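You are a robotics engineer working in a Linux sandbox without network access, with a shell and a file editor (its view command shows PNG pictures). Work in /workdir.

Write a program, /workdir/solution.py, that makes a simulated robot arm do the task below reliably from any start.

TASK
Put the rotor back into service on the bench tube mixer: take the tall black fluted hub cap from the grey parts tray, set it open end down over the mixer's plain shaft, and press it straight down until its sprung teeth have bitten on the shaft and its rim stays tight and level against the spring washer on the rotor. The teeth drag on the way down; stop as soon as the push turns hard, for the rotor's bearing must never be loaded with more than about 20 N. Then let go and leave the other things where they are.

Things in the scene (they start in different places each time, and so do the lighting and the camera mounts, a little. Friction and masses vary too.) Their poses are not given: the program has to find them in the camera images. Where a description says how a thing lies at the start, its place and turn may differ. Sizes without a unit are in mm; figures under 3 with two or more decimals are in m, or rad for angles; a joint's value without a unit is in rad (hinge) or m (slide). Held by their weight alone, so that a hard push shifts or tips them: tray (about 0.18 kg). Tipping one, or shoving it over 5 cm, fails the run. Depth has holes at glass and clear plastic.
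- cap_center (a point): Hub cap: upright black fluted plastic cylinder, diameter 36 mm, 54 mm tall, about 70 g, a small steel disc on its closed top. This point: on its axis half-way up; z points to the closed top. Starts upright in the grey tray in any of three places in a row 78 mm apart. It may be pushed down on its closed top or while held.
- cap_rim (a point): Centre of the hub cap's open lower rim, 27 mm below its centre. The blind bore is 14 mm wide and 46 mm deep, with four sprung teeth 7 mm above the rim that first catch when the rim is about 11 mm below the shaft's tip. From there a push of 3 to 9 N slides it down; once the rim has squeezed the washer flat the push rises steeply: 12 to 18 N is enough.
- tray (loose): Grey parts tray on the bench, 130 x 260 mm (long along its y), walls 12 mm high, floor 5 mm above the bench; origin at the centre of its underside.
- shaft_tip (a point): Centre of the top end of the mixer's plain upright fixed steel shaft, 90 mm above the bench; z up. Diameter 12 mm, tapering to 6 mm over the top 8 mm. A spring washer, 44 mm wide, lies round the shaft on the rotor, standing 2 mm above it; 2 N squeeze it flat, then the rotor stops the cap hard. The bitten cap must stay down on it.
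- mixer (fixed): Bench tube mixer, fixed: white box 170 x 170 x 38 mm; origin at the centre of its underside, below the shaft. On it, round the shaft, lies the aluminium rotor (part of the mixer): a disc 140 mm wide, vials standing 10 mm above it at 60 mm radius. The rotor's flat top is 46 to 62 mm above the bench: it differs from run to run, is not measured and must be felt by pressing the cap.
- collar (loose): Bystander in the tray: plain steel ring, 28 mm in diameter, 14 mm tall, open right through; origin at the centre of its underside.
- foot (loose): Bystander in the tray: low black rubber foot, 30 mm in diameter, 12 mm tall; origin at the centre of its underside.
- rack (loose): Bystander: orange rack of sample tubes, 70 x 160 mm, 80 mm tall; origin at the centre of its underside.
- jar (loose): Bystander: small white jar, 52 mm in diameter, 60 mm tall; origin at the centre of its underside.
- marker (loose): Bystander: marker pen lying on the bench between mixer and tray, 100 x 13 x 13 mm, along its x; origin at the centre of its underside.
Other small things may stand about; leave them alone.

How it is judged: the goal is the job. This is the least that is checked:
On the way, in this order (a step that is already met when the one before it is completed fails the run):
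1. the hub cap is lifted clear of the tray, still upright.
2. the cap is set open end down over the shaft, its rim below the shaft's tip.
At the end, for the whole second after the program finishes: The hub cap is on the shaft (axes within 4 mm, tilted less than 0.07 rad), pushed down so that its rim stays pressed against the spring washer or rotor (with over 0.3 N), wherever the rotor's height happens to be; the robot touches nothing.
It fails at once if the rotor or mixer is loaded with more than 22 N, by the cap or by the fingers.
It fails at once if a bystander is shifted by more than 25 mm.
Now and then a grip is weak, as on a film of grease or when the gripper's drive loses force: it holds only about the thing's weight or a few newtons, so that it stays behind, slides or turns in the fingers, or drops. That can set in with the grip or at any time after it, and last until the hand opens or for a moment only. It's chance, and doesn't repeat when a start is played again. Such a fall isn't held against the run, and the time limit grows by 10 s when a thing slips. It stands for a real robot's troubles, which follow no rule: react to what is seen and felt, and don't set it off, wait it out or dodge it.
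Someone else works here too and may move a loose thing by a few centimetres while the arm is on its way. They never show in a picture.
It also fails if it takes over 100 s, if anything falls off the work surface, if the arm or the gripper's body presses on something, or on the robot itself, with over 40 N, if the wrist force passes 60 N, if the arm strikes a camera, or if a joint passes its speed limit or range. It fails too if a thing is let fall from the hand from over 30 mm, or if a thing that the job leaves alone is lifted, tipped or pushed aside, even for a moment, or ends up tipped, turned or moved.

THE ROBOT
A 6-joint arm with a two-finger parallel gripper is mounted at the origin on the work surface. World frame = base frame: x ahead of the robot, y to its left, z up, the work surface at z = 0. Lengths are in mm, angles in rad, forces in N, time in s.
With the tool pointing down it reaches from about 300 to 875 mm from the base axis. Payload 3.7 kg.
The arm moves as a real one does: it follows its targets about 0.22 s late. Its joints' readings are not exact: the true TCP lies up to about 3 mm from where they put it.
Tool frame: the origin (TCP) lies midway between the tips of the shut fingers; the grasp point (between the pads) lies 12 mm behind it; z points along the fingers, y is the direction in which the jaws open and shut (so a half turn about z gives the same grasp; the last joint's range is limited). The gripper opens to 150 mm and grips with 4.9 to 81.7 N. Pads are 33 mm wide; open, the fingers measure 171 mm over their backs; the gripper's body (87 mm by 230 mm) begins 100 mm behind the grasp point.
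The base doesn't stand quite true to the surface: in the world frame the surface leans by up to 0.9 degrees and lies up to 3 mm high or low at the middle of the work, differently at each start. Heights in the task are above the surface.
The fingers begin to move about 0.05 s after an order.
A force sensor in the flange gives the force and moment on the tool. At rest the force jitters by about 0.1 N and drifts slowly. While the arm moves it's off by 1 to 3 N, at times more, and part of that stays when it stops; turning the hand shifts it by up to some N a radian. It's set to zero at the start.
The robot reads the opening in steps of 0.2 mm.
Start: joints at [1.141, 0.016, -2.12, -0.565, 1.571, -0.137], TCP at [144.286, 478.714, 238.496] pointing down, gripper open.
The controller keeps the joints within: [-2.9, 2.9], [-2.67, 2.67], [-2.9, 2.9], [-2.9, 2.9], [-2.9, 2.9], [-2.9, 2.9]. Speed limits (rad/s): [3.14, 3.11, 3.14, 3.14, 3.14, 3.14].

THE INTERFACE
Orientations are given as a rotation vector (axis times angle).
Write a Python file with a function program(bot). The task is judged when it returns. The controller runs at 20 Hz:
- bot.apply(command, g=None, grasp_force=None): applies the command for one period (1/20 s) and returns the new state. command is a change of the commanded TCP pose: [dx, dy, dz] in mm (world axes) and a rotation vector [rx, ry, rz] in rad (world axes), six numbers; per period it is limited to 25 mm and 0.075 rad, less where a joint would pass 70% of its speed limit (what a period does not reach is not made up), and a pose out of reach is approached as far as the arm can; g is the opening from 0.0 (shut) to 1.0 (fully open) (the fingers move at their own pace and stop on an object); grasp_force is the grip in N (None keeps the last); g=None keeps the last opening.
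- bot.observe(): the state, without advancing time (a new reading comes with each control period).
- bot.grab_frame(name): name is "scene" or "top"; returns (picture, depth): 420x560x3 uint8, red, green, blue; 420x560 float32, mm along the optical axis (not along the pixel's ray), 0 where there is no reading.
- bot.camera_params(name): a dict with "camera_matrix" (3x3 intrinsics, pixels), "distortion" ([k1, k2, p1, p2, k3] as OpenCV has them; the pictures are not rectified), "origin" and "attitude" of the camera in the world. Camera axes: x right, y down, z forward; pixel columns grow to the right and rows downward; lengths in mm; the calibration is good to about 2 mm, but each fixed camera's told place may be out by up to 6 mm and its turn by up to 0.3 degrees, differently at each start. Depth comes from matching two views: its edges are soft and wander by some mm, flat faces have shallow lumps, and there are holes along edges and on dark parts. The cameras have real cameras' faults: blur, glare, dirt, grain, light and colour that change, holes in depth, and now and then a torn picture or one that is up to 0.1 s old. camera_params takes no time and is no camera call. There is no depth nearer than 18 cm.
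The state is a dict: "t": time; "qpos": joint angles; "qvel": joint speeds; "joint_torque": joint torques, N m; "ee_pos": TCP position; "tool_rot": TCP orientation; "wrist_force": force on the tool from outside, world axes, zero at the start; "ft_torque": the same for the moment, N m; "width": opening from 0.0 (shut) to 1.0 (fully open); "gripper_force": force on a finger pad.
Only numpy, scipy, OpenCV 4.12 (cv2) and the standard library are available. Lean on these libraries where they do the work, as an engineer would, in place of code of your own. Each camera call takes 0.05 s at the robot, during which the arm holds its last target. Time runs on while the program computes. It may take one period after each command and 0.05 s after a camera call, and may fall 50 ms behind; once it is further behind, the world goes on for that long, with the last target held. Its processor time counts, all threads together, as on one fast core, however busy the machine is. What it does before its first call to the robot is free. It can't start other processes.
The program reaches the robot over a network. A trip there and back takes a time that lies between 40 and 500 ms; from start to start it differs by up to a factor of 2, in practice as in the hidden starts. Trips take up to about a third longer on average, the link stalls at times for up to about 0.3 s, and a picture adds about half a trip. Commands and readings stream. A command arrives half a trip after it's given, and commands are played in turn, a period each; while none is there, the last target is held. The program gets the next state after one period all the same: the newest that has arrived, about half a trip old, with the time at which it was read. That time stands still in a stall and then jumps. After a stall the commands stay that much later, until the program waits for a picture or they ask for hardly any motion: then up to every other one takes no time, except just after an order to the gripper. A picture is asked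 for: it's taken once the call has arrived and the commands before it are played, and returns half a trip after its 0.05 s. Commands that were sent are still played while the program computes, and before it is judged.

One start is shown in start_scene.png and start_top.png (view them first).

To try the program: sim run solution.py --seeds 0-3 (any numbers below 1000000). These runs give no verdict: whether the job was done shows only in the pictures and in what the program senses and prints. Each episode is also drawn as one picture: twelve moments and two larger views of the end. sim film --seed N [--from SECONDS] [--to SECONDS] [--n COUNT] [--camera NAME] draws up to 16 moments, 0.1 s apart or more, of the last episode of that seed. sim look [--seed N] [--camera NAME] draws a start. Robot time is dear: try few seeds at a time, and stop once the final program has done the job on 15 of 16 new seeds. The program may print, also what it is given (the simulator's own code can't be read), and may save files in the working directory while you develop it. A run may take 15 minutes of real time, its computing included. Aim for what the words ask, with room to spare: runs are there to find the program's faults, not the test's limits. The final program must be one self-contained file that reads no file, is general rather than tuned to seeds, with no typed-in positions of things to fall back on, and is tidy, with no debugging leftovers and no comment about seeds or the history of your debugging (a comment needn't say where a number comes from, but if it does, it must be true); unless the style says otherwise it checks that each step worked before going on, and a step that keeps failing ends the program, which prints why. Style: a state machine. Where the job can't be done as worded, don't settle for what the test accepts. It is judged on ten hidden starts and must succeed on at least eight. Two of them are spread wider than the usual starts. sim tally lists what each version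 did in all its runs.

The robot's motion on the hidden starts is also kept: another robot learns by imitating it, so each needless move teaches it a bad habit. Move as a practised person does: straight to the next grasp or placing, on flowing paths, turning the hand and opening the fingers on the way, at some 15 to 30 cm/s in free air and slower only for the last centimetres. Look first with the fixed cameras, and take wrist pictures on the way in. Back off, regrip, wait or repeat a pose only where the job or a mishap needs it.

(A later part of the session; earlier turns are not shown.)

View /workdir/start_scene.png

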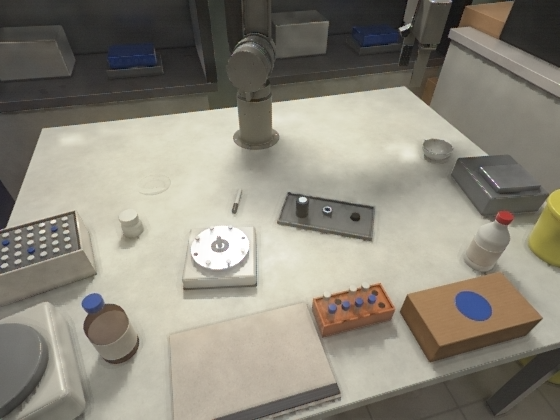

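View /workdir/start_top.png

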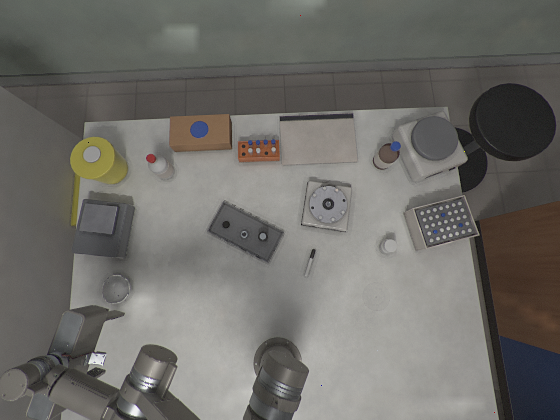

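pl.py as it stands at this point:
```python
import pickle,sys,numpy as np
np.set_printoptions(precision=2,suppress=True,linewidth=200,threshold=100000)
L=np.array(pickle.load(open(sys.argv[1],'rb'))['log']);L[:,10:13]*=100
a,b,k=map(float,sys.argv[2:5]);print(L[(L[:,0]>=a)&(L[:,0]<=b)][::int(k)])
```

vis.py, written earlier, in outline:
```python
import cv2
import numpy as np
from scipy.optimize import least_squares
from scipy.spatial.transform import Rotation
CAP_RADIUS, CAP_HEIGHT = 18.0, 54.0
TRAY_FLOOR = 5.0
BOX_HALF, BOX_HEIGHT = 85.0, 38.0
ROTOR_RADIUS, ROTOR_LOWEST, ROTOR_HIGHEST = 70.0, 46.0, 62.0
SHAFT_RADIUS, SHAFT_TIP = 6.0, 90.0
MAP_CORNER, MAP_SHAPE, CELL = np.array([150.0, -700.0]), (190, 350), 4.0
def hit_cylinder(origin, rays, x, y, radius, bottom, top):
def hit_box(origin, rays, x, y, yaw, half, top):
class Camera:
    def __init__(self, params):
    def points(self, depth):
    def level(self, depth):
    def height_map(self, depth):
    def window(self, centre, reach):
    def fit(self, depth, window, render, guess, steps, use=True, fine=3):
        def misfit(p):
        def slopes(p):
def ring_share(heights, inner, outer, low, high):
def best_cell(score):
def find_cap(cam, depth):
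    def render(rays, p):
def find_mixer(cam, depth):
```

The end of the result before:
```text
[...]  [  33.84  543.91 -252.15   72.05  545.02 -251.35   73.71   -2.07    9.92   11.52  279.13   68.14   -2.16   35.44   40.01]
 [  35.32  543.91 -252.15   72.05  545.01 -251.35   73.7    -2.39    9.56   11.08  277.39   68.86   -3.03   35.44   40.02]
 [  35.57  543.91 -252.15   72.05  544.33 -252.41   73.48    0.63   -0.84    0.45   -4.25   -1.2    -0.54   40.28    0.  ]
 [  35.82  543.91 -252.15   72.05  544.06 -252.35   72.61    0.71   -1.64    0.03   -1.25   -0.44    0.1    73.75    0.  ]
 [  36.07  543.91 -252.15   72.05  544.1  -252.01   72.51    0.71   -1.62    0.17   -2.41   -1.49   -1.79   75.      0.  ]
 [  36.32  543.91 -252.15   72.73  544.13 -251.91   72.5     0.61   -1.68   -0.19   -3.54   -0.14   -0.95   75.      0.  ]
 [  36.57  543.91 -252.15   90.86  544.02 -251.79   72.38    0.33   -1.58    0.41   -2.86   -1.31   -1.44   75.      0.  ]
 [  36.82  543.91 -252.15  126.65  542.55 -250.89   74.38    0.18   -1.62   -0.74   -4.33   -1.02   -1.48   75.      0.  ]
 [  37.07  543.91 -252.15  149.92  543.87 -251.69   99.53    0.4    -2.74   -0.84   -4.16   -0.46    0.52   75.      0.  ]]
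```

```bash
cd /workdir; python3 pl.py data/e_308579.pkl 6.5 8.5 6;python3 pl.py data/e_308579.pkl 15 100 9
cat > v3.py <<'E'
from vis import *
import pickle,sys
rows=[]
for fn in sys.argv[1:]:
    d=pickle.load(open(fn,'rb'));c=Camera(d['scene']['p']);F=d['scene']['f'];c.level(F[0][1]);r1=[];r2=[]
    for k,s in enumerate(d['st']):
        im,dp=F[1+2*k];p=s['ee_pos']-[0,0,[30,10,0,50][k]];w=c.window(p,70)
        z=((p-c.origin)@c.turn)[2]
        h=cv2.applyColorMap(np.clip(128-(dp[w]-z)*1.2,0,255).astype(np.uint8),cv2.COLORMAP_TURBO);h[dp[w]==0]=0
        r1.append(cv2.resize(im[w][...,::-1],(420,420),interpolation=cv2.INTER_CUBIC));r2.append(cv2.resize(h,(420,420),interpolation=0))
    rows+=[np.hstack(r1),np.hstack(r2)]
cv2.imwrite('v.png',np.vstack(rows))
E
python3 v3.py data/e_308579.pkl data/e_306702.pkl
```

View /workdir/v.png

View /workdir/pics/film_8_3.png

```text
[[  6.5  451.46 126.1   30.   451.1  126.51  34.13  -2.06  -1.59  -0.5    0.41  -2.28  -3.02  90.04   0.  ]
 [  6.81 451.46 126.1   30.   452.12 126.63  31.41  -1.55  -1.42   0.41  -0.63  -1.5   -3.06  75.     0.  ]
 [  7.11 451.46 126.1   30.   451.99 126.57  30.91  -2.47  -1.16   2.76  -1.64  15.48  -4.6   35.44  39.99]
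 [  7.41 451.46 126.1   30.   452.03 126.58  30.89  -3.9   -1.08   6.35  -8.76  43.44  -3.58  35.44  40.  ]
 [  7.71 451.46 126.1   30.9  452.03 126.57  30.88  -3.89  -1.18   6.01  -7.02  43.58  -1.28  35.44  40.  ]
 [  8.01 451.46 126.1   63.33 452.04 126.58  30.89  -3.6   -1.21   6.12 -10.03  40.42  -4.28  35.44  40.  ]
 [  8.31 451.46 126.1  117.88 449.68 126.28  39.29  -1.89  -0.26  -2.32  -0.51  -3.34  -2.26  35.44  39.99]]
[[  15.02  530.9  -283.97  120.6   531.12 -283.48  123.05   -1.9    -0.9    -0.53   -2.08   -1.55   -3.39   35.44   39.99]
 [  15.47  530.9  -283.97  118.8   531.12 -283.47  121.24   -1.72   -0.84    0.05   -0.68   -1.6    -2.31   35.44   39.99]
 [  15.92  530.9  -283.97  117.    531.12 -283.47  119.45   -2.14   -0.25    0.05   -1.99   -3.67   -3.45   35.44   39.99]
 [  16.37  530.9  -283.97  115.2   531.13 -283.48  117.66   -1.69   -1.03    0.11   -2.08   -1.85   -1.5    35.44   39.99]
 [  16.82  530.9  -283.97  113.4   531.12 -283.48  115.84   -1.94   -1.26   -0.21   -1.37   -1.68   -1.69   35.44   39.99]
 [  17.26  530.9  -283.97  111.6   531.12 -283.49  114.09   -1.8    -0.87   -0.25   -0.63   -1.99   -4.05   35.44   39.99]
 [  17.72  530.9  -283.97  109.8   531.12 -283.49  112.26   -1.68   -1.18   -0.5    -1.65   -2.93   -3.69   35.44   39.99]
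 [  18.17  530.9  -283.97  108.    531.2  -283.57  110.55   -1.46   -1.51    0.02  -12.45   -5.29   -0.43   35.44   39.98]
 [  18.62  530.9  -283.97  106.2   531.23 -283.87  108.9    -1.09   -2.88    1.03  -53.25  -13.08   -1.94   35.44   39.98]
 [  19.07  530.9  -283.97  104.4   531.38 -284.1   107.38   -1.04   -5.02    2.92 -117.11  -29.06   -1.29   35.44   39.98]
 [  19.52  530.9  -283.97  102.6   531.4  -284.58  105.87   -0.69   -6.72    3.97 -169.35  -27.18   -1.81   35.44   39.98]
 [  19.97  530.9  -283.97  100.8   531.61 -284.87  104.34    0.49   -8.08    2.24 -207.46  -66.7    -1.78   35.44   39.98]
 [  20.42  530.9  -283.97   99.    531.77 -285.04  102.67    0.78   -8.84    2.51 -218.28  -79.05   -0.48   35.44   39.98]
 [  20.87  530.9  -283.97   97.2   531.79 -285.13  100.93    1.02   -9.4     2.79 -219.41  -80.53    0.69   35.44   39.98]
 [  21.32  530.9  -283.97   95.4   531.82 -285.17   99.15    1.09   -8.86    3.13 -223.01  -81.62   -0.39   35.44   39.98]
 [  21.77  530.9  -283.97   93.6   531.74 -285.2    97.27    1.44   -9.79    2.08 -235.28  -87.25   -0.41   35.44   39.98]
 [  22.22  530.9  -283.97   91.8   531.72 -285.21   95.41    2.17   -9.94    1.52 -243.16  -93.83   -0.05   35.44   39.98]
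 [  22.67  530.9  -283.97   90.    531.73 -285.22   93.62    1.53   -9.96    1.72 -238.36  -93.91   -1.72   35.44   39.98]
 [  23.12  530.9  -283.97   88.2   531.75 -285.23   91.85    1.57  -10.35    1.71 -244.29  -95.31    1.07   35.44   39.98]
 [  23.57  530.9  -283.97   86.4   531.76 -285.22   90.04    1.77  -10.4     2.33 -237.51  -98.08    0.84   35.44   39.98]
 [  24.02  530.9  -283.97   84.6   531.8  -285.24   88.29    1.92   -9.98    1.78 -236.21 -100.33   -0.77   35.44   39.98]
 [  24.47  530.9  -283.97   82.8   531.8  -285.24   86.48    2.05  -10.19    2.25 -233.69 -100.34    0.71   35.44   39.98]
 [  24.92  530.9  -283.97   81.6   531.83 -285.26   84.88    2.37   -9.95    1.65 -231.78 -105.4    -0.86   35.44   39.98]
 [  25.37  530.9  -283.97   81.15  531.84 -285.27   83.44    2.27   -9.9     1.59 -232.71 -109.74   -0.5    35.44   39.98]
 [  25.82  530.9  -283.97   80.7   531.85 -285.26   82.95    2.33   -9.86    1.47 -230.94 -107.42    0.31   35.44   39.98]
 [  26.27  530.9  -283.97   80.25  531.86 -285.26   82.5     2.35   -9.89    1.49 -229.55 -111.29   -1.12   35.44   39.98]
 [  26.72  530.9  -283.97   79.8   531.85 -285.27   82.05    2.24  -10.27    1.79 -226.07 -107.7    -0.37   35.44   39.98]
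 [  27.17  530.9  -283.97   79.35  531.86 -285.26   81.61    2.5   -10.33    1.9  -226.05 -109.82    3.09   35.44   39.98]
 [  27.62  530.9  -283.97   78.9   531.85 -285.26   81.15    2.39  -10.22    1.56 -229.54 -115.57   -0.54   35.44   39.98]
 [  28.07  530.9  -283.97   78.45  531.87 -285.27   80.72    2.36  -10.18    1.82 -225.34 -113.98    1.27   35.44   39.98]
 [  28.52  530.9  -283.97   78.    531.88 -285.28   80.28    2.79  -10.09    1.48 -224.55 -114.85    1.63   35.44   39.98]
 [  28.97  530.9  -283.97   77.55  531.88 -285.28   79.83    2.65  -10.04    1.84 -221.15 -113.74    0.86   35.44   39.98]
 [  29.42  530.9  -283.97   77.1   531.9  -285.27   79.39    2.51   -9.82    2.12 -219.15 -111.95    0.01   35.44   39.98]
 [  29.87  530.9  -283.97   76.65  531.9  -285.28   78.94    2.53   -9.83    1.97 -219.03 -114.93   -1.22   35.44   39.98]
 [  30.32  530.9  -283.97   76.2   531.9  -285.28   78.48    2.66   -9.67    1.83 -218.42 -113.32   -0.07   35.44   39.98]
 [  30.77  530.9  -283.97   75.75  531.9  -285.27   78.03    2.64   -9.67    2.1  -215.87 -113.96   -0.47   35.44   39.98]
 [  31.22  530.9  -283.97   75.3   531.91 -285.29   77.6     2.48   -9.67    1.61 -218.56 -118.09    0.44   35.44   39.98]
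 [  31.67  530.9  -283.97   74.85  531.91 -285.28   77.14    2.89   -9.63    2.2  -211.99 -115.01    0.27   35.44   39.98]
 [  32.12  530.9  -283.97   74.4   531.94 -285.26   76.73    2.43   -9.2     1.7  -208.07 -116.91    2.26   35.44   39.98]
 [  32.56  530.9  -283.97   73.95  531.96 -285.29   76.32    2.47   -8.88    2.55 -200.09 -107.43    0.06   35.44   39.98]
 [  33.02  530.9  -283.97   73.5   531.98 -285.28   75.9     2.07   -9.02    2.64 -205.78 -109.39   -1.92   35.44   39.98]
 [  33.47  530.9  -283.97   73.05  532.   -285.28   75.48    2.32   -8.93    2.92 -201.26 -106.25   -0.71   35.44   39.98]
 [  33.92  530.9  -283.97   72.6   532.02 -285.29   75.07    1.69   -8.85    3.53 -193.85  -99.38    0.51   35.44   39.98]
 [  34.38  530.9  -283.97   72.15  532.18 -285.33   74.95    0.08   -7.31    7.91 -148.36  -47.85   -1.34   35.44   39.99]
 [  34.82  530.9  -283.97   71.7   532.33 -285.37   74.9    -1.92   -5.71   10.87 -104.82    2.95   -0.53   35.44   40.01]
 [  35.27  530.9  -283.97   71.65  532.44 -285.41   74.86   -5.16   -3.65   16.4   -46.88   81.45    0.19   35.44   40.03]
 [  35.72  530.9  -283.97   71.65  532.46 -285.41   74.85   -5.49   -3.77   16.47  -41.51   92.13    0.55   35.44   40.04]
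 [  36.17  530.9  -283.97   71.65  532.44 -285.42   74.85   -5.41   -3.48   16.47  -39.73   92.69   -1.12   35.44   40.04]
 [  38.01  530.9  -283.97   71.65  532.45 -285.42   74.85   -5.48   -3.34   17.13  -40.39   92.91   -0.21   35.44   40.04]
 [  38.46  530.9  -283.97   71.65  530.19 -283.     71.06   -1.53   -1.17    0.16   -1.1    -2.11   -1.46   74.64    0.  ]
 [  38.91  530.9  -283.97   73.78  530.17 -282.81   70.99   -1.69   -0.99    0.14   -0.73   -3.18   -2.1    75.      0.  ]
 [  39.36  530.9  -283.97  126.25  529.27 -282.22   72.08   -1.56   -1.55   -0.34   -1.95   -3.4    -2.81   75.      0.  ]]
```

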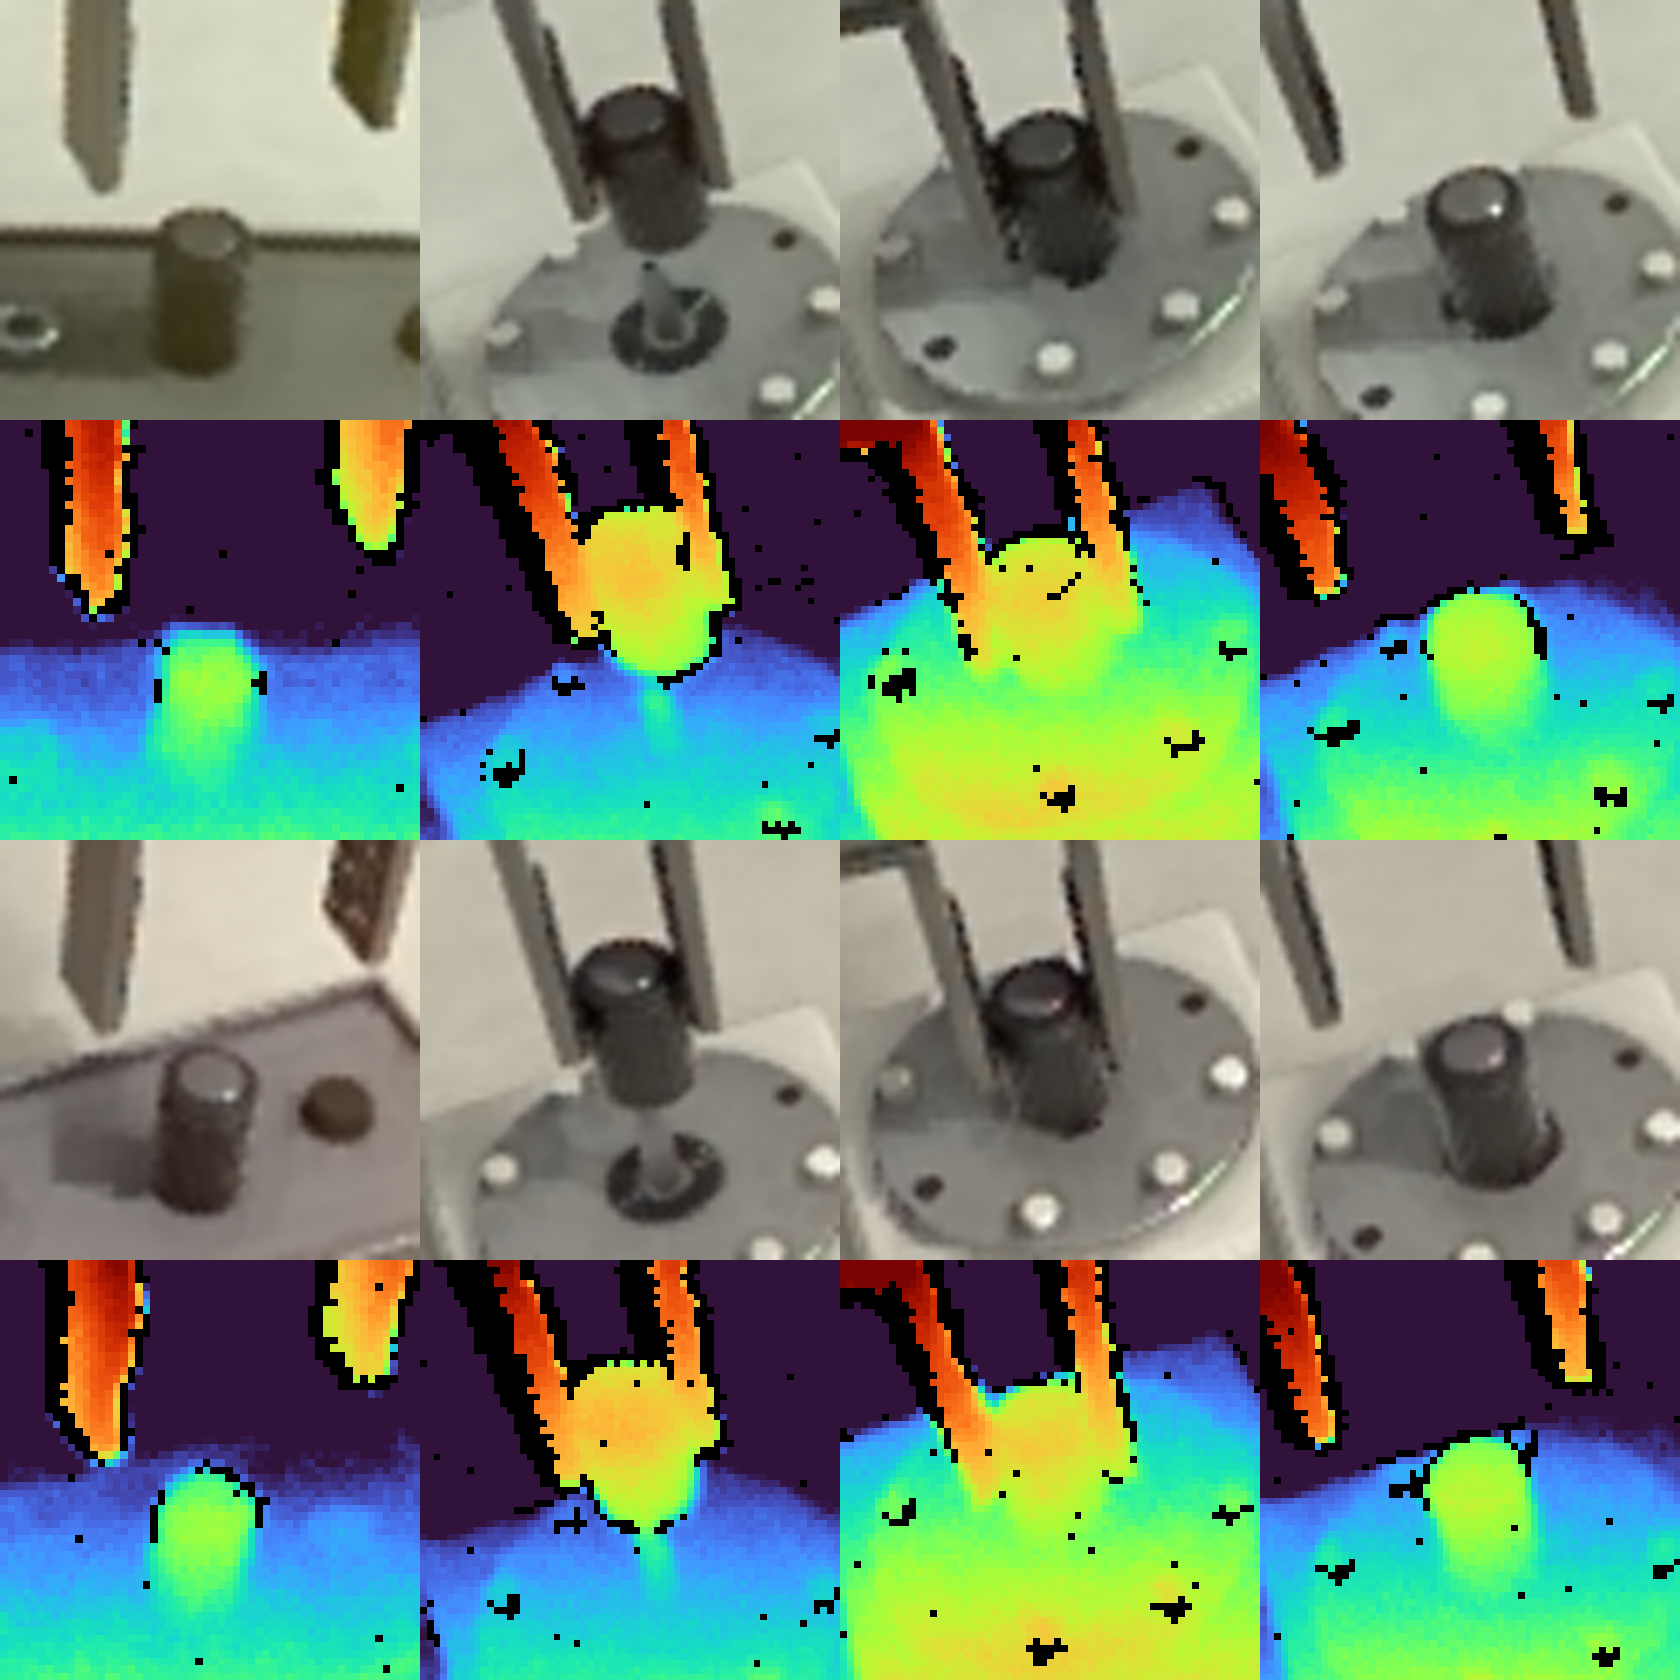

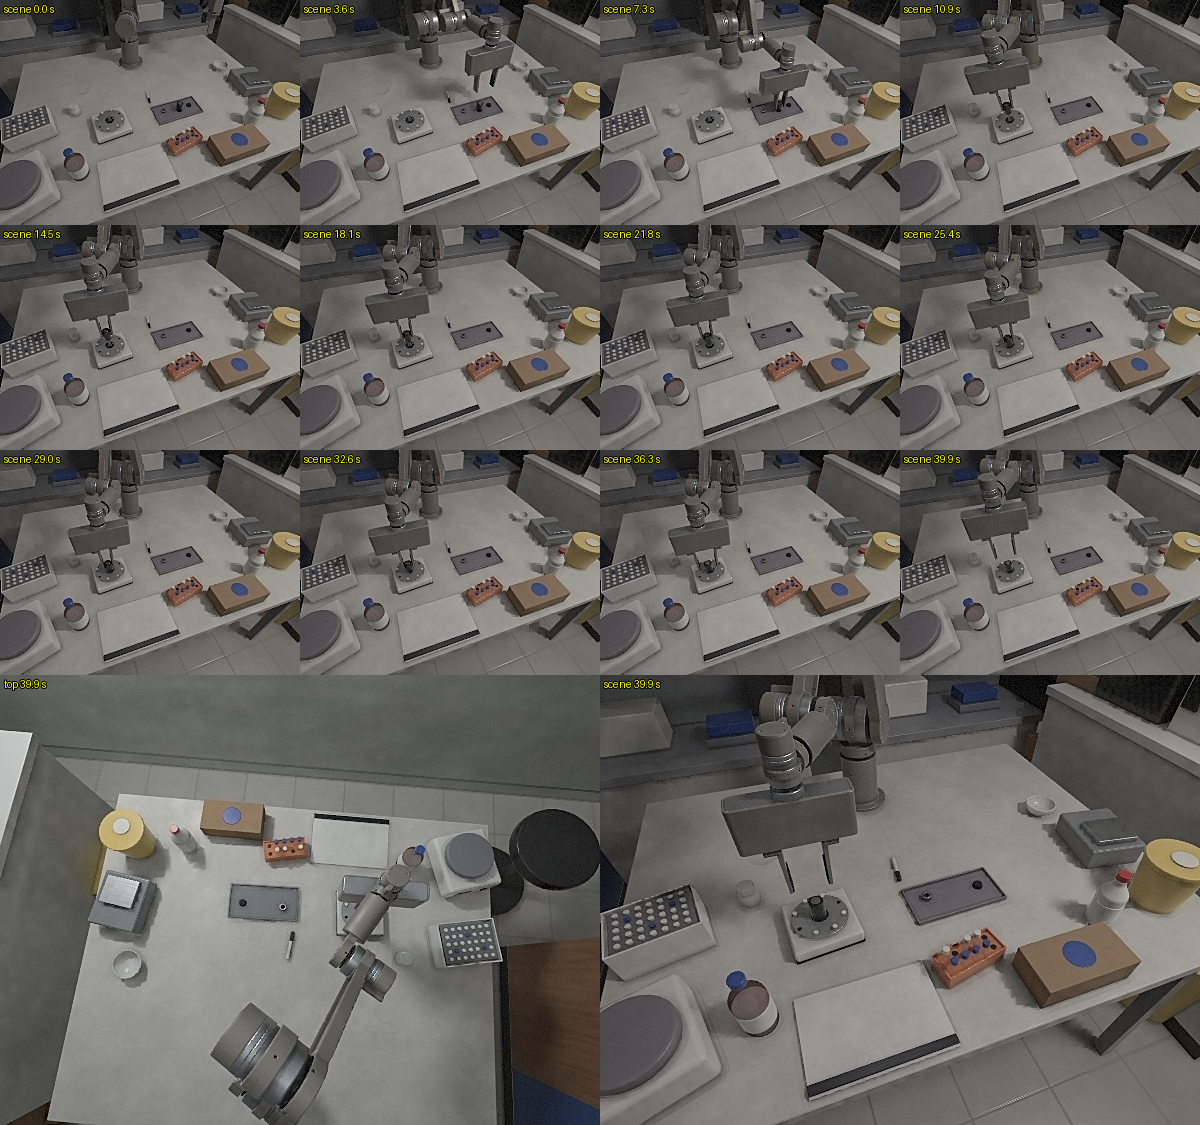

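```bash
cd /workdir; cat > solution.py <<'E'
"""Take the hub cap from the parts tray and press it onto the mixer's shaft.

Things are found by fitting their known shapes to the depth pictures. Over the shaft, cap and
mixer are measured in one picture, so that the camera's and the arm's errors cancel. The press
never has more motion on its way to the arm than the bearing could take against a hard stop.
Lengths are in mm, forces in N, times in s.
"""
from collections import Counter, deque, namedtuple

import cv2
import numpy as np
from scipy.interpolate import BPoly
from scipy.optimize import least_squares
from scipy.spatial.transform import Rotation

# The things; heights are above the bench.
CAP_RADIUS, CAP_HALF = 18.0, 27.0
TRAY_FLOOR = 5.0
BOX_HALVES = np.array([84.0, 84.0, 19.0])   # a little less than its width, for the rounded edges
ROTOR_RADIUS = 70.0
SHAFT_RADIUS, SHAFT_TIP = 6.0, 90.0

# The part of the bench that is searched, as a height map.
MAP_CORNER, MAP_SHAPE, CELL = np.array([150.0, -700.0]), (190, 350), 4.0

# The robot.
PERIOD, ARM_LAG = 0.05, 0.3
SPEED, ACCELERATION, TURN_SPEED = 280.0, 700.0, 0.9
FULL_OPENING, OPENING, GRIP_FORCE = 150.0, 76.0, 40.0
FINGER_HALVES = np.array([15.0, 5.0, 56.0])
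BODY_HALVES = np.array([44.0, 115.0, 60.0])
SENSOR_LEVER = 0.26         # from the force sensor to the cap, m

# Grasping and pressing.
GRASP_DEPTH = 8.0           # fingertips below the cap's centre
HOVER = 30.0                # clearance at which the last picture of cap or shaft is taken
STIFFNESS, SIDE_STIFFNESS = 18.0, 8.0       # of the arm against a hard stop, N/mm
SEATED_FORCE, FORCE_BUDGET = 13.0, 17.0
TIP_MARGIN, SEAT_MARGIN = 2.5, 3.5          # how far off the expected heights may be
OVERRUN = 5.0               # travel past the expected seat that means the fingers are sliding

UP = np.array([0.0, 0.0, 1.0])
UPRIGHT = np.eye(3)

Cap = namedtuple("Cap", "centre axis")
Mixer = namedtuple("Mixer", "foot rotor yaw")


class JobFailed(Exception):
    """The job can't go on; the message says why."""


# ---------------------------------------------------------------- shapes

def turn_about(axis, angle):
    return Rotation.from_rotvec(np.multiply(axis, angle)).as_matrix()


def slab(start, along, half):
    """Depths at which rays enter and leave the slab |coordinate| < half."""
    t0, t1 = (-half - start) / (along + 1e-12), (half - start) / (along + 1e-12)
    return np.minimum(t0, t1), np.maximum(t0, t1)


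def hit_box(origin, rays, centre, frame, halves):
    """Depth at which each ray meets a box (inf: a miss)."""
    near, far = zip(*(slab((origin - centre) @ axis, rays @ axis, half) for axis, half in zip(frame.T, halves)))
    near, far = np.maximum.reduce(near), np.minimum.reduce(far)
    return np.where(near < far, near, np.inf)


def hit_cylinder(origin, rays, centre, axis, radius, half):
    """Depth at which each ray meets a cylinder (inf: a miss)."""
    offset = origin - centre
    start, along = offset @ axis, rays @ axis
    a = np.einsum("...i,...i", rays, rays) - along ** 2 + 1e-12
    b = rays @ offset - start * along
    root = np.sqrt(np.maximum(b * b - a * (offset @ offset - start ** 2 - radius ** 2), 0))
    near, far = slab(start, along, half)
    near, far = np.maximum(near, (-b - root) / a), np.minimum(far, (-b + root) / a)
    return np.where(near < far, near, np.inf)


def hit_level(origin, rays, height):
    return (height - origin[2]) / rays[..., 2]


# ---------------------------------------------------------------- vision

class Camera:
    """A fixed depth camera. It measures in its own bench frame: x, y as the world's, z above the bench."""

    def __init__(self, bot, name):
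        self.bot, self.name = bot, name
        params = bot.camera_params(name)
        self.matrix, self.distortion = params["camera_matrix"], params["distortion"]
        self.origin = np.array(params["origin"], float)
        self.frame = Rotation.from_rotvec(params["attitude"]).as_matrix()
        self.look()
        rows, columns = np.indices(self.depth.shape, float)
        flat = cv2.undistortPoints(np.dstack([columns, rows]).reshape(-1, 1, 2), self.matrix, self.distortion)
        self.rays = np.dstack([flat.reshape(*rows.shape, 2), np.ones(rows.shape)]) @ self.frame.T
        self.level()

    def look(self):
        self.depth = self.bot.grab_frame(self.name)[1]

    def cloud(self, window=np.s_[:, :]):
        return self.origin + self.rays[window] * self.depth[window][..., None]

    def points(self):
        """The last picture's points over the searched part of the bench."""
        cloud = self.cloud()
        low, high = MAP_CORNER, MAP_CORNER + np.multiply(MAP_SHAPE, CELL)
        x, y = cloud[..., 0], cloud[..., 1]
        return cloud[(self.depth > 0) & (x > low[0]) & (x < high[0]) & (y > low[1]) & (y < high[1])]

    def level(self):
        """Fit the bench's plane and make it z = 0."""
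        points = self.points()[::5]
        middle = points[:, :2].mean(axis=0)
        design = np.c_[points[:, :2] - middle, np.ones(len(points))]
        plane = np.array([0, 0, np.median(points[np.abs(points[:, 2]) < 30, 2])])
        for band in (15, 8, 5, 4, 4):
            near = np.abs(design @ plane - points[:, 2]) < band
            plane = np.linalg.lstsq(design[near], points[near, 2], rcond=None)[0]
        self.bench_normal, self.bench_point = np.append(-plane[:2], 1.0), np.append(middle, plane[2])
        tilt = Rotation.align_vectors(UP, self.bench_normal)[0].as_matrix()
        self.origin = tilt @ (self.origin - self.bench_point) + np.append(middle, 0.0)
        self.frame, self.rays = tilt @ self.frame, self.rays @ tilt.T

    def height_map(self, ceiling):
        """Greatest height under `ceiling` seen in each cell (nan: unseen)."""
        points = self.points()
        points = points[points[:, 2] < ceiling]
        heights = np.full(MAP_SHAPE, np.nan)
        np.fmax.at(heights, tuple(((points[:, :2] - MAP_CORNER) / CELL).astype(int).T), points[:, 2])
        return heights

    def window(self, centre, reach):
        """The part of the picture that holds a ball of radius `reach` round `centre`."""
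        local = (centre - self.origin) @ self.frame
        u, v = cv2.projectPoints(local[None], np.zeros(3), np.zeros(3), self.matrix, self.distortion)[0].ravel()
        r = reach * self.matrix[0, 0] * np.linalg.norm(local) / local[2] ** 2
        return np.s_[max(int(v - r), 0):max(int(v + r) + 2, 0), max(int(u - r), 0):max(int(u + r) + 2, 0)]

    def fit(self, window, render, guess, steps, ceiling=np.inf, backdrop=np.inf, fine=3):
        """Fit a shape's parameters so that its softened depth picture matches the last real one.

        Points over `ceiling` are left out and depths beyond `backdrop` count as equal to it.
        Returns the parameters and the share of the pixels that agree with them.
        """
        seen = np.minimum(self.depth[window], backdrop)
        use = (seen > 0) & (self.cloud(window)[..., 2] < ceiling)
        if use.sum() < 100:
            return np.array(guess), 0.0
        rays = cv2.resize(self.rays[window], None, fx=fine, fy=fine)

        def misfit(p):
            drawn = cv2.resize(np.minimum(render(rays, p), backdrop), seen.shape[::-1], interpolation=cv2.INTER_AREA)
            return (cv2.GaussianBlur(drawn, (0, 0), 0.8) - seen)[use]

        def slopes(p):
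            return np.column_stack([(misfit(p + d) - misfit(p - d)) / (2 * d.sum()) for d in np.diag(steps)])

        best = least_squares(misfit, guess, slopes, loss="soft_l1", f_scale=3.0, x_scale=steps, max_nfev=15, ftol=1e-3)
        return best.x, np.mean(np.abs(best.fun) < 8)


def ring_share(heights, inner, outer, low, high):
    """For each cell, the share of the seen cells in a ring round it that lie between two heights."""
    offsets = np.arange(-int(outer / CELL), int(outer / CELL) + 1) * CELL
    radius = np.hypot(*np.meshgrid(offsets, offsets))
    ring = ((radius >= inner) & (radius <= outer)).astype(np.float32)
    good, seen = (cv2.filter2D(mask.astype(np.float32), -1, ring, borderType=cv2.BORDER_CONSTANT)
                  for mask in ((heights > low) & (heights < high), np.isfinite(heights)))
    return good / np.maximum(seen, 0.4 * ring.sum())


def peaks(score, least, count):
    """The places of a score map's highest peaks, the best first."""
    places = []
    while len(places) < count and score.max() > least:
        row, column = np.unravel_index(np.argmax(score), score.shape)
        places.append(MAP_CORNER + (np.array([row, column]) + 0.5) * CELL)
        cv2.circle(score, (int(column), int(row)), int(45 / CELL), 0, -1)
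    return places


def fit_mixer(cam, guess):
    """Refine a guess at the mixer; None if the picture disagrees."""
    def render(rays, p):
        foot, rotor, yaw = p[:3], p[3], p[4]
        return np.minimum.reduce([
            hit_box(cam.origin, rays, foot + BOX_HALVES * UP, turn_about(UP, yaw), BOX_HALVES),
            hit_cylinder(cam.origin, rays, foot + (rotor - 3) * UP, UP, ROTOR_RADIUS, 3),
            hit_cylinder(cam.origin, rays, foot, UP, SHAFT_RADIUS, SHAFT_TIP - 3),
            hit_level(cam.origin, rays, foot[2])])

    p, agreement = cam.fit(cam.window(guess.foot + 30 * UP, 115), render, np.hstack(guess),
                           [0.7, 0.7, 0.7, 0.7, 0.01], ceiling=SHAFT_TIP + 5, fine=2)
    return Mixer(p[:3], p[3], p[4]) if agreement > 0.8 else None


def find_mixer(cam):
    heights = cam.height_map(SHAFT_TIP)
    score = (ring_share(heights, 15, 62, 42, 74) * ring_share(heights, 75, 83, 28, 44)
             * ring_share(heights, 125, 135, -8, 24))
    for x, y in peaks(score, 0.35, 1):
        points = cam.points()
        spot = points[:, 0] - x + 1j * (points[:, 1] - y)
        corners = spot[(np.abs(spot) > 95) & (np.abs(spot) < 120) & (np.abs(points[:, 2] - 2 * BOX_HALVES[2]) < 6)]
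        rotor = np.median(points[np.abs(spot) < 50, 2])
        return fit_mixer(cam, Mixer(np.array([x, y, 0.0]), rotor, np.angle(-np.sum(corners ** 4)) / 4))
    return None


def find_standing_cap(cam, near=None):
    """The cap standing in the tray or on the bench, told from the jar by its radius; None if unseen."""
    def render(rays, p):
        x, y, top, floor, radius = p
        return np.minimum(hit_cylinder(cam.origin, rays, np.array([x, y, 0.0]), UP, radius, top),
                          hit_level(cam.origin, rays, floor))

    heights = cam.height_map(75)
    places = peaks(ring_share(heights, 0, 15, 44, 68) * ring_share(heights, 26, 42, -8, 42), 0.4, 4)
    if near is not None:
        places.sort(key=lambda place: np.linalg.norm(place - near[:2]))
    for place in places:
        (x, y, top, floor, radius), agreement = cam.fit(
            cam.window(np.append(place, 32), 38), render,
            [*place, TRAY_FLOOR + 2 * CAP_HALF, TRAY_FLOOR, CAP_RADIUS], [0.5] * 5, ceiling=75)
        if agreement > 0.65 and abs(radius - CAP_RADIUS) < 3 and abs(top - floor - 2 * CAP_HALF) < 9:
            return Cap(np.array([x, y, CAP_HALF + (TRAY_FLOOR if floor > 1.5 else 0.0)]), UP)
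    return None


def find_held_cap(cam, tcp, tool, tilt=None):
    """The cap between the fingers, whose tips are near `tcp`; None if unseen.

    The pads let it tilt only about the jaws' axis; that tilt is fitted unless it is given.
    """
    def axis(p):
        return turn_about(tool[:, 1], p[5] if tilt is None else tilt) @ UP

    def render(rays, p):
        centre = p[:3]
        fingers = [hit_box(cam.origin, rays, centre + tool @ [p[3], side, p[4] - FINGER_HALVES[2]], tool, FINGER_HALVES)
                   for side in np.array([-1, 1]) * (CAP_RADIUS + FINGER_HALVES[1])]
        return np.minimum.reduce([hit_cylinder(cam.origin, rays, centre, axis(p), CAP_RADIUS, CAP_HALF), *fingers])

    local = (cam.points() - tcp) @ tool
    body = local[np.all(np.abs(local) < [45, 9, 45], axis=1)]
    if len(body) < 40:
        return None
    sunk = np.percentile(body[:, 2], 20) + CAP_HALF
    centre = tcp + tool @ [0, 0, sunk]
    count = 6 if tilt is None else 5
    p, agreement = cam.fit(cam.window(centre, 42), render, [*centre, 0, -sunk, 0][:count], ([0.7] * 5 + [0.02])[:count],
                           backdrop=(centre - cam.origin) @ cam.frame[:, 2] + 35)
    print('held',p.round(2),agreement)#DBG
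    return Cap(p[:3], axis(p)) if agreement > 0.7 else None


# ---------------------------------------------------------------- arm

class Arm:
    """Streams commands and keeps track of which of them the late readings already show."""

    def __init__(self, bot, trip):
        self.bot, self.delay = bot, trip + ARM_LAG
        self.state = bot.observe()
        self.clock = self.state["t"]
        self.pos = np.array(self.state["ee_pos"], float)
        self.tool = Rotation.from_rotvec(self.state["tool_rot"]).as_matrix()
        self.sent = deque([(self.clock, self.pos)], maxlen=60)
        self.wrenches = deque(maxlen=8)
        self.tare = np.zeros(6)

    @property
    def width(self):
        return self.state["width"] * FULL_OPENING

    def holds_cap(self):
        return abs(self.width - 2 * CAP_RADIUS) < 3

    def step(self, shift=(0, 0, 0), turn=(0, 0, 0), opening=None):
        g = None if opening is None else opening / FULL_OPENING
        self.state = self.bot.apply(np.r_[shift, turn].astype(float), g=g, grasp_force=None if g is None else GRIP_FORCE)
        self.pos, self.tool = self.pos + shift, turn_about(turn, 1.0) @ self.tool
        self.clock = max(self.clock + PERIOD, self.state["t"])
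        self.sent.append((self.clock, self.pos))
        self.wrenches.append(np.r_[self.state["wrist_force"], self.state["ft_torque"]])

    def hold(self, seconds, until=lambda: False):
        for _ in range(round(seconds / PERIOD)):
            if until():
                break
            self.step()

    def move(self, *points, tool=None, speed=SPEED, opening=None, carrying=False):
        """Follow the Bezier curve from here by `points`, turning to `tool` on the way.

        When carrying, brakes and returns False if the cap is lost.
        """
        curve = BPoly(np.array([self.pos, *points])[:, None], [0, 1])(np.linspace(0, 1, 200))
        arc = np.append(0, np.cumsum(np.linalg.norm(np.diff(curve, axis=0), axis=1) + 1e-6))
        turn = np.zeros(3) if tool is None else Rotation.from_matrix(tool @ self.tool.T).as_rotvec()
        cruise = max(arc[-1] / speed, np.sqrt(arc[-1] / ACCELERATION), np.linalg.norm(turn) / TURN_SPEED)
        ramp = max(1.5 * arc[-1] / cruise / ACCELERATION, 0.3)
        shares = np.convolve(np.ones(int(cruise / PERIOD) + 1), np.hanning(int(ramp / PERIOD) + 2)[1:-1])
        done, pace = 0.0, 1.0
        for share in shares / shares.sum():
            if pace < 1 or (carrying and not self.holds_cap()):
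                pace -= 0.125
                if pace <= 0:
                    break
            done += share * pace
            goal = np.array([np.interp(done * arc[-1], arc, column) for column in curve.T])
            self.step(goal - self.pos, turn * share * pace, opening)
            opening = None
        return pace == 1

    def grip(self):
        """Shut the fingers; True if the cap is between them."""
        self.step(opening=0.0)
        self.hold(2.0, until=lambda: self.width < 30 or (self.holds_cap() and self.state["gripper_force"] > 0.2))
        return self.holds_cap()

    def release(self):
        self.step(opening=OPENING)
        self.hold(2.0, until=lambda: self.width > 2 * CAP_RADIUS + 4)
        if self.holds_cap():
            raise JobFailed("the fingers do not open")

    def zero_force(self):
        self.tare = np.mean(self.wrenches, axis=0)

    def force(self):
        """Force on the cap; its sideways part comes from the moment, which is far less noisy."""
        wrench = np.mean(list(self.wrenches)[-2:], axis=0) - self.tare
        return np.array([-wrench[4] / SENSOR_LEVER, wrench[3] / SENSOR_LEVER, wrench[2]])

    def felt_pos(self):
        """The newest commanded position whose effect is in the present reading."""
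        due = self.state["t"] - self.delay
        return next((pos for time, pos in reversed(self.sent) if time <= due), self.sent[0][1])

    def push(self, normal, free_until, end, speed):
        """Go down along -normal to the height `end`, giving way sideways; True if the push turns hard first.

        No hard stop is expected above `free_until`. Below it, the commands lead the readings
        by no more than would use up the force budget against such a stop.
        """
        pace = 0.0
        deadline = self.clock + 25
        while self.felt_pos()[2] > end:
            if self.clock > deadline:
                raise JobFailed("the cap neither slides nor seats")
            force, felt = self.force(), self.felt_pos()
            if force[2] > SEATED_FORCE:
                return True
            if not self.holds_cap():
                return False
            spare = FORCE_BUDGET - np.linalg.norm(force)
            room = self.pos[2] - (min(felt[2], free_until) - spare / STIFFNESS)
            ease = np.clip((spare - 4) / 8, 0.05, 1)
            pace = min(pace + 0.2 * speed, speed * ease, max(room, 0) * 0.5 / PERIOD)
            shift = -normal * pace * PERIOD
            side = np.linalg.norm(force[:2])
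            if side > 0.6:
                relief = felt[:2] + force[:2] * (1 - 0.6 / side) / SIDE_STIFFNESS
                shift[:2] += np.clip(0.4 * (relief - self.pos[:2]), -0.2, 0.2)
            self.step(shift)
        return False


# ---------------------------------------------------------------- job

class Job:
    """The state machine: each state is a method that returns the next one."""

    MOST_VISITS = 5

    def __init__(self, bot):
        self.top = Camera(bot, "top")
        trip = np.clip(bot.observe()["t"] - PERIOD, 0.1, 0.7)
        self.scene = Camera(bot, "scene")
        self.arm = Arm(bot, trip)
        self.cameras = (self.top, self.scene)
        self.normal = np.mean([cam.bench_normal for cam in self.cameras], axis=0)
        # The bench lies nearer to z = 0 than the cameras can tell.
        self.bench_point = np.mean([cam.bench_point for cam in self.cameras], axis=0) * [1, 1, 0.3]
        self.mixers = {}        # as each camera sees it
        self.cap = None         # in the world
        self.seat = None        # the TCP's expected height with the cap home

    def run(self):
        state, visits = self.survey, Counter()
        while state is not None:
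            visits[state] += 1
            if visits[state] > self.MOST_VISITS:
                raise JobFailed(f"step '{state.__name__}' was tried {self.MOST_VISITS} times")
            print('%.2f'%self.arm.state['t'],state.__name__,self.arm.pos.round(2))#DBG
            state = state()

    def to_world(self, cam, point):
        """A point in a camera's bench frame in the world, taking the cameras' mean at the mixer as true."""
        point = point - self.mixers[cam].foot * [1, 1, 0] + self.shaft * [1, 1, 0]
        bench = self.bench_point[2] - self.normal[:2] @ (point - self.bench_point)[:2]
        return np.append(point[:2], bench) + point[2] * self.normal

    def over_shaft(self, height):
        return self.to_world(self.scene, self.mixers[self.scene].foot * [1, 1, 0] + height * UP)

    def tool_down(self, yaw):
        """The tool square to the bench, its x at `yaw`."""
        return Rotation.align_vectors(self.normal, UP)[0].as_matrix() @ turn_about(UP, yaw) @ np.diag([1.0, -1.0, -1.0])

    def survey(self):
        """Find mixer and cap with both cameras."""
        self.mixers = {cam: find_mixer(cam) for cam in self.cameras}
        caps = {cam: find_standing_cap(cam) for cam in self.cameras}
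        print(self.mixers.values(),caps.values())#DBG
        if not (all(self.mixers.values()) and any(caps.values())):
            print("Mixer or cap not found in the pictures.")
            for cam in self.cameras:
                cam.look()
            return self.survey
        self.shaft = np.mean([mixer.foot for mixer in self.mixers.values()], axis=0)
        self.rotor = np.mean([mixer.rotor for mixer in self.mixers.values()])
        self.cap = np.mean([self.to_world(cam, cap.centre) for cam, cap in caps.items() if cap], axis=0)
        # With this turn of the hand the scene camera sees in between the fingers at the mixer.
        sight = self.scene.origin - self.shaft
        self.yaw = np.arctan2(sight[1], sight[0])
        return self.reach

    def reach(self):
        """Go over the cap and check that it is still there."""
        hover = self.cap + (CAP_HALF + HOVER) * UP
        self.arm.move(hover + 0.5 * max(self.arm.pos[2] - hover[2], 0) * UP, hover,
                      tool=self.tool_down(self.yaw), opening=OPENING)
        self.scene.look()
        cap = find_standing_cap(self.scene, near=self.cap)
        if cap is None:
            raise JobFailed("cap gone")
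        centre = self.to_world(self.scene, cap.centre)
        print('moved',centre-self.cap)#DBG
        if np.linalg.norm((centre - self.cap)[:2]) > 4:
            self.cap = centre
        return self.grasp

    def grasp(self):
        goal = self.cap - GRASP_DEPTH * self.normal
        above = np.append(goal[:2], self.arm.pos[2])
        self.arm.move(above, above, goal, speed=150)
        if self.arm.grip():
            return self.carry
        raise JobFailed("missed")

    def carry(self):
        hover = self.over_shaft(SHAFT_TIP + HOVER + CAP_HALF - GRASP_DEPTH)
        rise = np.append(self.arm.pos[:2], hover[2])
        if not self.arm.move(rise, rise + 10 * UP, hover + 25 * UP, hover, tool=self.tool_down(self.yaw), carrying=True):
            self.arm.hold(1);self.scene.look();self.top.look()
            raise JobFailed("lost")
        return self.align

    def align(self):
        """Measure the held cap against the shaft and bring its rim just over the tip."""
        arm, cam = self.arm, self.scene
        arm.hold(ARM_LAG)
        cam.look()
        mixer = self.mixers[cam]
        tcp = arm.pos - self.over_shaft(0) + mixer.foot
        find_held_cap(cam, tcp, arm.tool)
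        cap = find_held_cap(cam, tcp, arm.tool, 0.0)
        if cap is None:
            raise JobFailed("unseen")
        gap = mixer.foot + SHAFT_TIP * UP - (cap.centre - CAP_HALF * cap.axis)
        touch = arm.pos + gap * [1, 1, 0] + gap[2] * self.normal
        self.tip = touch[2]
        self.seat = self.tip - (SHAFT_TIP - self.rotor)
        print('gap',gap,'touch',touch,'seat',self.seat)#DBG
        arm.move(touch + 15 * self.normal, touch + (TIP_MARGIN + 1) * self.normal, speed=60)
        return self.thread

    def thread(self):
        """Feel the rim past the shaft's tip."""
        self.arm.zero_force()
        if self.arm.push(self.normal, self.tip + TIP_MARGIN, self.tip - TIP_MARGIN+1, speed=10):
            raise JobFailed("on tip")
        return self.press

    def press(self):
        if self.arm.push(self.normal, self.seat + SEAT_MARGIN, self.seat - OVERRUN, speed=15):
            return self.let_go
        self.arm.hold(1);self.scene.look();self.top.look()
        raise JobFailed("slid")

    def let_go(self):
        self.arm.release()
        self.arm.move(self.arm.pos + 80 * self.normal)
        self.scene.look()
        return None


def program(bot):
    try:
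        Job(bot).run()
    except JobFailed as reason:
        print(f"Stopped: {reason}.")
E
cat > wrap.py <<'E'

import pickle as _pk
_prog=program
class _B:
    def __init__(s,b): s.b=b;s.D=dict(log=[],fr=[],p={});s.pos=None
    def observe(s): return s.b.observe()
    def camera_params(s,n): s.D['p'][n]=s.b.camera_params(n);return s.D['p'][n]
    def grab_frame(s,n):
        f=s.b.grab_frame(n);s.D['fr'].append((n,f,s.b.observe(),s.pos));return f
    def apply(s,c,g=None,grasp_force=None):
        if s.pos is None: s.pos=s.b.observe()['ee_pos']
        t=s.b.apply(c,g=g,grasp_force=grasp_force);s.pos=s.pos+c[:3]
        s.D['log'].append(np.r_[t['t'],s.pos,t['ee_pos'],t['wrist_force'],t['ft_torque'],t['width']*150,t['gripper_force']]);return t
def program(bot):
    np.set_printoptions(precision=2,suppress=True,linewidth=300)
    b=_B(bot)
    try: _prog(b)
    finally:
        i=int(abs(b.D['p']['top']['origin'][0])*1000);print('ID',i);_pk.dump(b.D,open('data/r_%d.pkl'%i,'wb'))
E
cat > go.sh <<'E'
#!/bin/bash
cat solution.py $2 wrap.py > trial.py; sim run trial.py --seeds $1 | tee last.txt | cut -c1-420
awk '/^seed [0-9]+:/{s=$2;sub(":","",s)} /ID /{system("mv data/r_"$2".pkl data/r"s".pkl")}' last.txt; cat last.txt >> all.txt
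E
chmod +x go.sh; ./go.sh 0-5
```

```text
seed 0: ran (22.19 s, 0.49 s of it while the program computed)
  peaks (forces smoothed over 0.04 s; joint_speed as a share of its limit): {'wrist_N': 13.74, 'joint_speed': 0.19}
  printed:
    0.90 survey [144.05 478.22 237.76]
    dict_values([Mixer(foot=array([ 481.65, -259.6 ,   -0.36]), rotor=np.float64(58.127937384374), yaw=np.float64(-0.4766411582799638)), Mixer(foot=array([ 474.82, -261.8 ,   -0.75]), rotor=np.float64(57.88841683295414), yaw=np.float64(-0.4766619169896778))]) dict_values([Cap(centre=array([588.46, 106.63,  32.  ]), axis=array([0., 0., 1.])), Cap(centre=array([579.76, 103.3 ,  32.  ]), axis=array([0., 0., 1.]))])
    0.90 reach [144.05 478.22 237.76]
    moved [ 1.42 -0.27 -0.  ]
    3.87 grasp [584.14 104.62  92.75]
    5.63 carry [584.13 104.71  27.75]
    7.78 align [ 478.35 -262.21  138.88]
    held [ 473.15 -260.66  144.66    3.28    2.37    0.03] 0.9513776337115073
    held [ 473.34 -260.65  144.58    3.09    2.17] 0.9505672609400324
    gap [  1.48  -1.15 -28.33] touch [ 479.8  -263.05  110.55] seat 78.554079111093
    9.33 thread [ 479.81 -263.09  114.05]
    12.93 press [ 479.8  -263.03  108.28]
    19.07 let_go [ 479.16 -262.18   78.07]
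    ID 318182
seed 1: ran (25.13 s, 0.62 s of it while the program computed)
  peaks (forces smoothed over 0.04 s; joint_speed as a share of its limit): {'wrist_N': 13.75, 'joint_speed': 0.17}
  printed:
    0.81 survey [144.05 478.22 237.96]
    dict_values([Mixer(foot=array([ 570.34, -151.24,   -0.84]), rotor=np.float64(53.63764146659156), yaw=np.float64(0.13190310067394595)), Mixer(foot=array([ 579.33, -162.36,   -0.93]), rotor=np.float64(53.19038691902333), yaw=np.float64(0.12961220513605942))]) dict_values([Cap(centre=array([586.34, 354.35,  32.  ]), axis=array([0., 0., 1.])), Cap(centre=array([594.85, 345.62,  32.  ]), axis=array([0., 0., 1.]))])
    0.81 reach [144.05 478.22 237.96]
    moved [-0.75  0.91  0.01]
    3.52 grasp [590.92 349.88  89.43]
    5.25 carry [590.84 349.91  24.43]
    7.86 align [ 576.27 -157.23  138.01]
    held [ 575.81 -157.99  141.42    2.32   -1.35   -0.07] 0.9447004608294931
    held [ 575.72 -157.99  141.48    2.49   -0.95] 0.9354838709677419
    gap [  3.61  -4.37 -25.41] touch [ 579.62 -161.52  112.6 ] seat 76.0122151118093
    9.33 thread [ 579.65 -161.53  116.1 ]
    13.09 press [ 579.59 -161.52  110.26]
    22.09 let_go [ 576.96 -159.79   73.43]
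    ID 315473
seed 2: ran (25.64 s, 0.52 s of it while the program computed)
  peaks (forces smoothed over 0.04 s; joint_speed as a share of its limit): {'wrist_N': 13.47, 'joint_speed': 0.29}
  printed:
    0.82 survey [144.06 478.23 237.97]
    dict_values([Mixer(foot=array([ 533.9 , -285.15,   -0.88]), rotor=np.float64(52.05948879189215), yaw=np.float64(0.20901244010010764)), Mixer(foot=array([ 528.96, -283.17,   -0.7 ]), rotor=np.float64(52.19514915292882), yaw=np.float64(0.2029120642555432))]) dict_values([Cap(centre=array([452.75, 125.59,  32.  ]), axis=array([0., 0., 1.])), Cap(centre=array([450.38, 126.35,  32.  ]), axis=array([0., 0., 1.]))])
    0.82 reach [144.06 478.23 237.97]
    moved [0.89 0.55 0.01]
    3.45 grasp [451.38 125.55  91.13]
    5.20 carry [451.43 125.66  26.13]
    7.55 align [ 530.62 -285.98  136.24]
    held [ 525.18 -279.76  143.49    8.61   -0.82   -0.06] 0.9386032233307752
    held [ 525.07 -279.82  143.27    9.06   -2.04] 0.9355333844973139
    gap [  3.89  -3.35 -26.98] touch [ 534.66 -288.98  109.26] seat 71.38912581308094
    9.09 thread [ 534.64 -289.02  112.76]
    12.95 press [ 534.68 -288.95  107.01]
    22.55 let_go [ 532.57 -286.93   68.95]
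    ID 308579
seed 3: ran (24.81 s, 0.56 s of it while the program computed)
  peaks (forces smoothed over 0.04 s; joint_speed as a share of its limit): {'wrist_N': 13.08, 'joint_speed': 0.21}
  printed:
    0.74 survey [144.08 478.22 237.97]
    dict_values([Mixer(foot=array([ 543.8 , -253.91,   -0.71]), rotor=np.float64(49.35662014674778), yaw=np.float64(0.0811545077314379)), Mixer(foot=array([ 545.17, -250.43,   -0.86]), rotor=np.float64(49.35964031777068), yaw=np.float64(0.08056171917221205))]) dict_values([Cap(centre=array([555.65, 120.98,  32.  ]), axis=array([0., 0., 1.])), Cap(centre=array([554.96, 124.54,  32.  ]), axis=array([0., 0., 1.]))])
    0.74 reach [144.08 478.22 237.97]
    moved [-1.2  -0.06 -0.02]
    3.72 grasp [554.77 122.71  88.03]
    5.44 carry [554.9  122.72  23.03]
    7.59 align [ 542.16 -252.39  137.26]
    held [ 541.66 -251.9   145.13    4.14   -0.11   -0.08] 0.9392446633825944
    held [ 541.31 -251.96  144.99    4.97   -0.84] 0.9376026272577996
    gap [  3.86   1.53 -28.84] touch [ 546.51 -250.81  108.41] seat 67.77256208844925
    9.13 thread [ 546.45 -250.82  111.91]
    12.78 press [ 546.54 -250.81  106.08]
    21.83 let_go [ 544.48 -249.46   65.14]
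    ID 306702
seed 4: ran (25.62 s, 0.47 s of it while the program computed)
  peaks (forces smoothed over 0.04 s; joint_speed as a share of its limit): {'wrist_N': 13.18, 'joint_speed': 0.17}
  printed:
    0.88 survey [144.06 478.23 237.97]
    dict_values([Mixer(foot=array([ 559.6 , -212.44,   -0.98]), rotor=np.float64(59.843480040208746), yaw=np.float64(0.2172071360217611)), Mixer(foot=array([ 562.79, -211.66,   -0.67]), rotor=np.float64(60.05546774584067), yaw=np.float64(0.2506880618791602))]) dict_values([Cap(centre=array([533.19, 310.64,  32.  ]), axis=array([0., 0., 1.])), Cap(centre=array([532.02, 313.16,  32.  ]), axis=array([0., 0., 1.]))])
    0.88 reach [144.06 478.23 237.97]
    moved [-1.72  2.04  0.01]
    3.35 grasp [532.9  311.99  88.95]
    5.35 carry [532.82 311.96  23.95]
    8.05 align [ 562.48 -211.69  140.05]
    held [ 559.42 -211.69  143.13    0.18   -0.39   -0.07] 0.9500780031201248
    held [ 559.31 -211.68  143.29    0.39   -0.3 ] 0.9461778471138845
    gap [  3.48   0.02 -26.96] touch [ 565.71 -211.74  113.09] seat 83.04273092318121
    9.58 thread [ 565.74 -211.73  116.59]
    13.23 press [ 565.69 -211.74  110.83]
    22.43 let_go [ 563.41 -210.66   79.54]
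    ID 312182
seed 5: ran (23.93 s, 0.51 s of it while the program computed)
  peaks (forces smoothed over 0.04 s; joint_speed as a share of its limit): {'wrist_N': 13.03, 'joint_speed': 0.2}
  printed:
    0.78 survey [144.06 478.23 237.98]
    dict_values([Mixer(foot=array([ 484.26, -250.21,   -0.42]), rotor=np.float64(52.60431742187321), yaw=np.float64(-0.41349249379963937)), Mixer(foot=array([ 487.01, -251.86,   -0.64]), rotor=np.float64(52.99823772206619), yaw=np.float64(-0.4190072567126898))]) dict_values([Cap(centre=array([582.84,  40.71,  32.  ]), axis=array([0., 0., 1.])), Cap(centre=array([584.24,  38.78,  32.  ]), axis=array([0., 0., 1.]))])
    0.78 reach [144.06 478.23 237.98]
    moved [-1.49 -0.94 -0.01]
    4.02 grasp [583.54  39.37  89.29]
    5.84 carry [583.54  39.46  24.29]
    7.74 align [ 485.63 -252.69  135.83]
    held [ 485.74 -253.3   143.98    2.45   -1.99   -0.12] 0.9519152404237978
    held [ 485.82 -253.29  144.21    2.28   -1.78] 0.9470252648736757
    gap [  1.19   1.43 -27.84] touch [ 486.82 -250.93  107.98] seat 70.78340966049475
    9.28 thread [ 486.82 -250.97  111.48]
    12.93 press [ 486.82 -250.9   105.65]
    20.83 let_go [ 486.18 -250.15   68.64]
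    ID 310653
seed 0 drawn, picture: /workdir/pics/film_14_0.png
seed 1 drawn, picture: /workdir/pics/film_14_1.png
seed 2 drawn, picture: /workdir/pics/film_14_2.png
seed 3 drawn, picture: /workdir/pics/film_14_3.png
seed 4 drawn, picture: /workdir/pics/film_14_4.png
seed 5 drawn, picture: /workdir/pics/film_14_5.png
6 run
```

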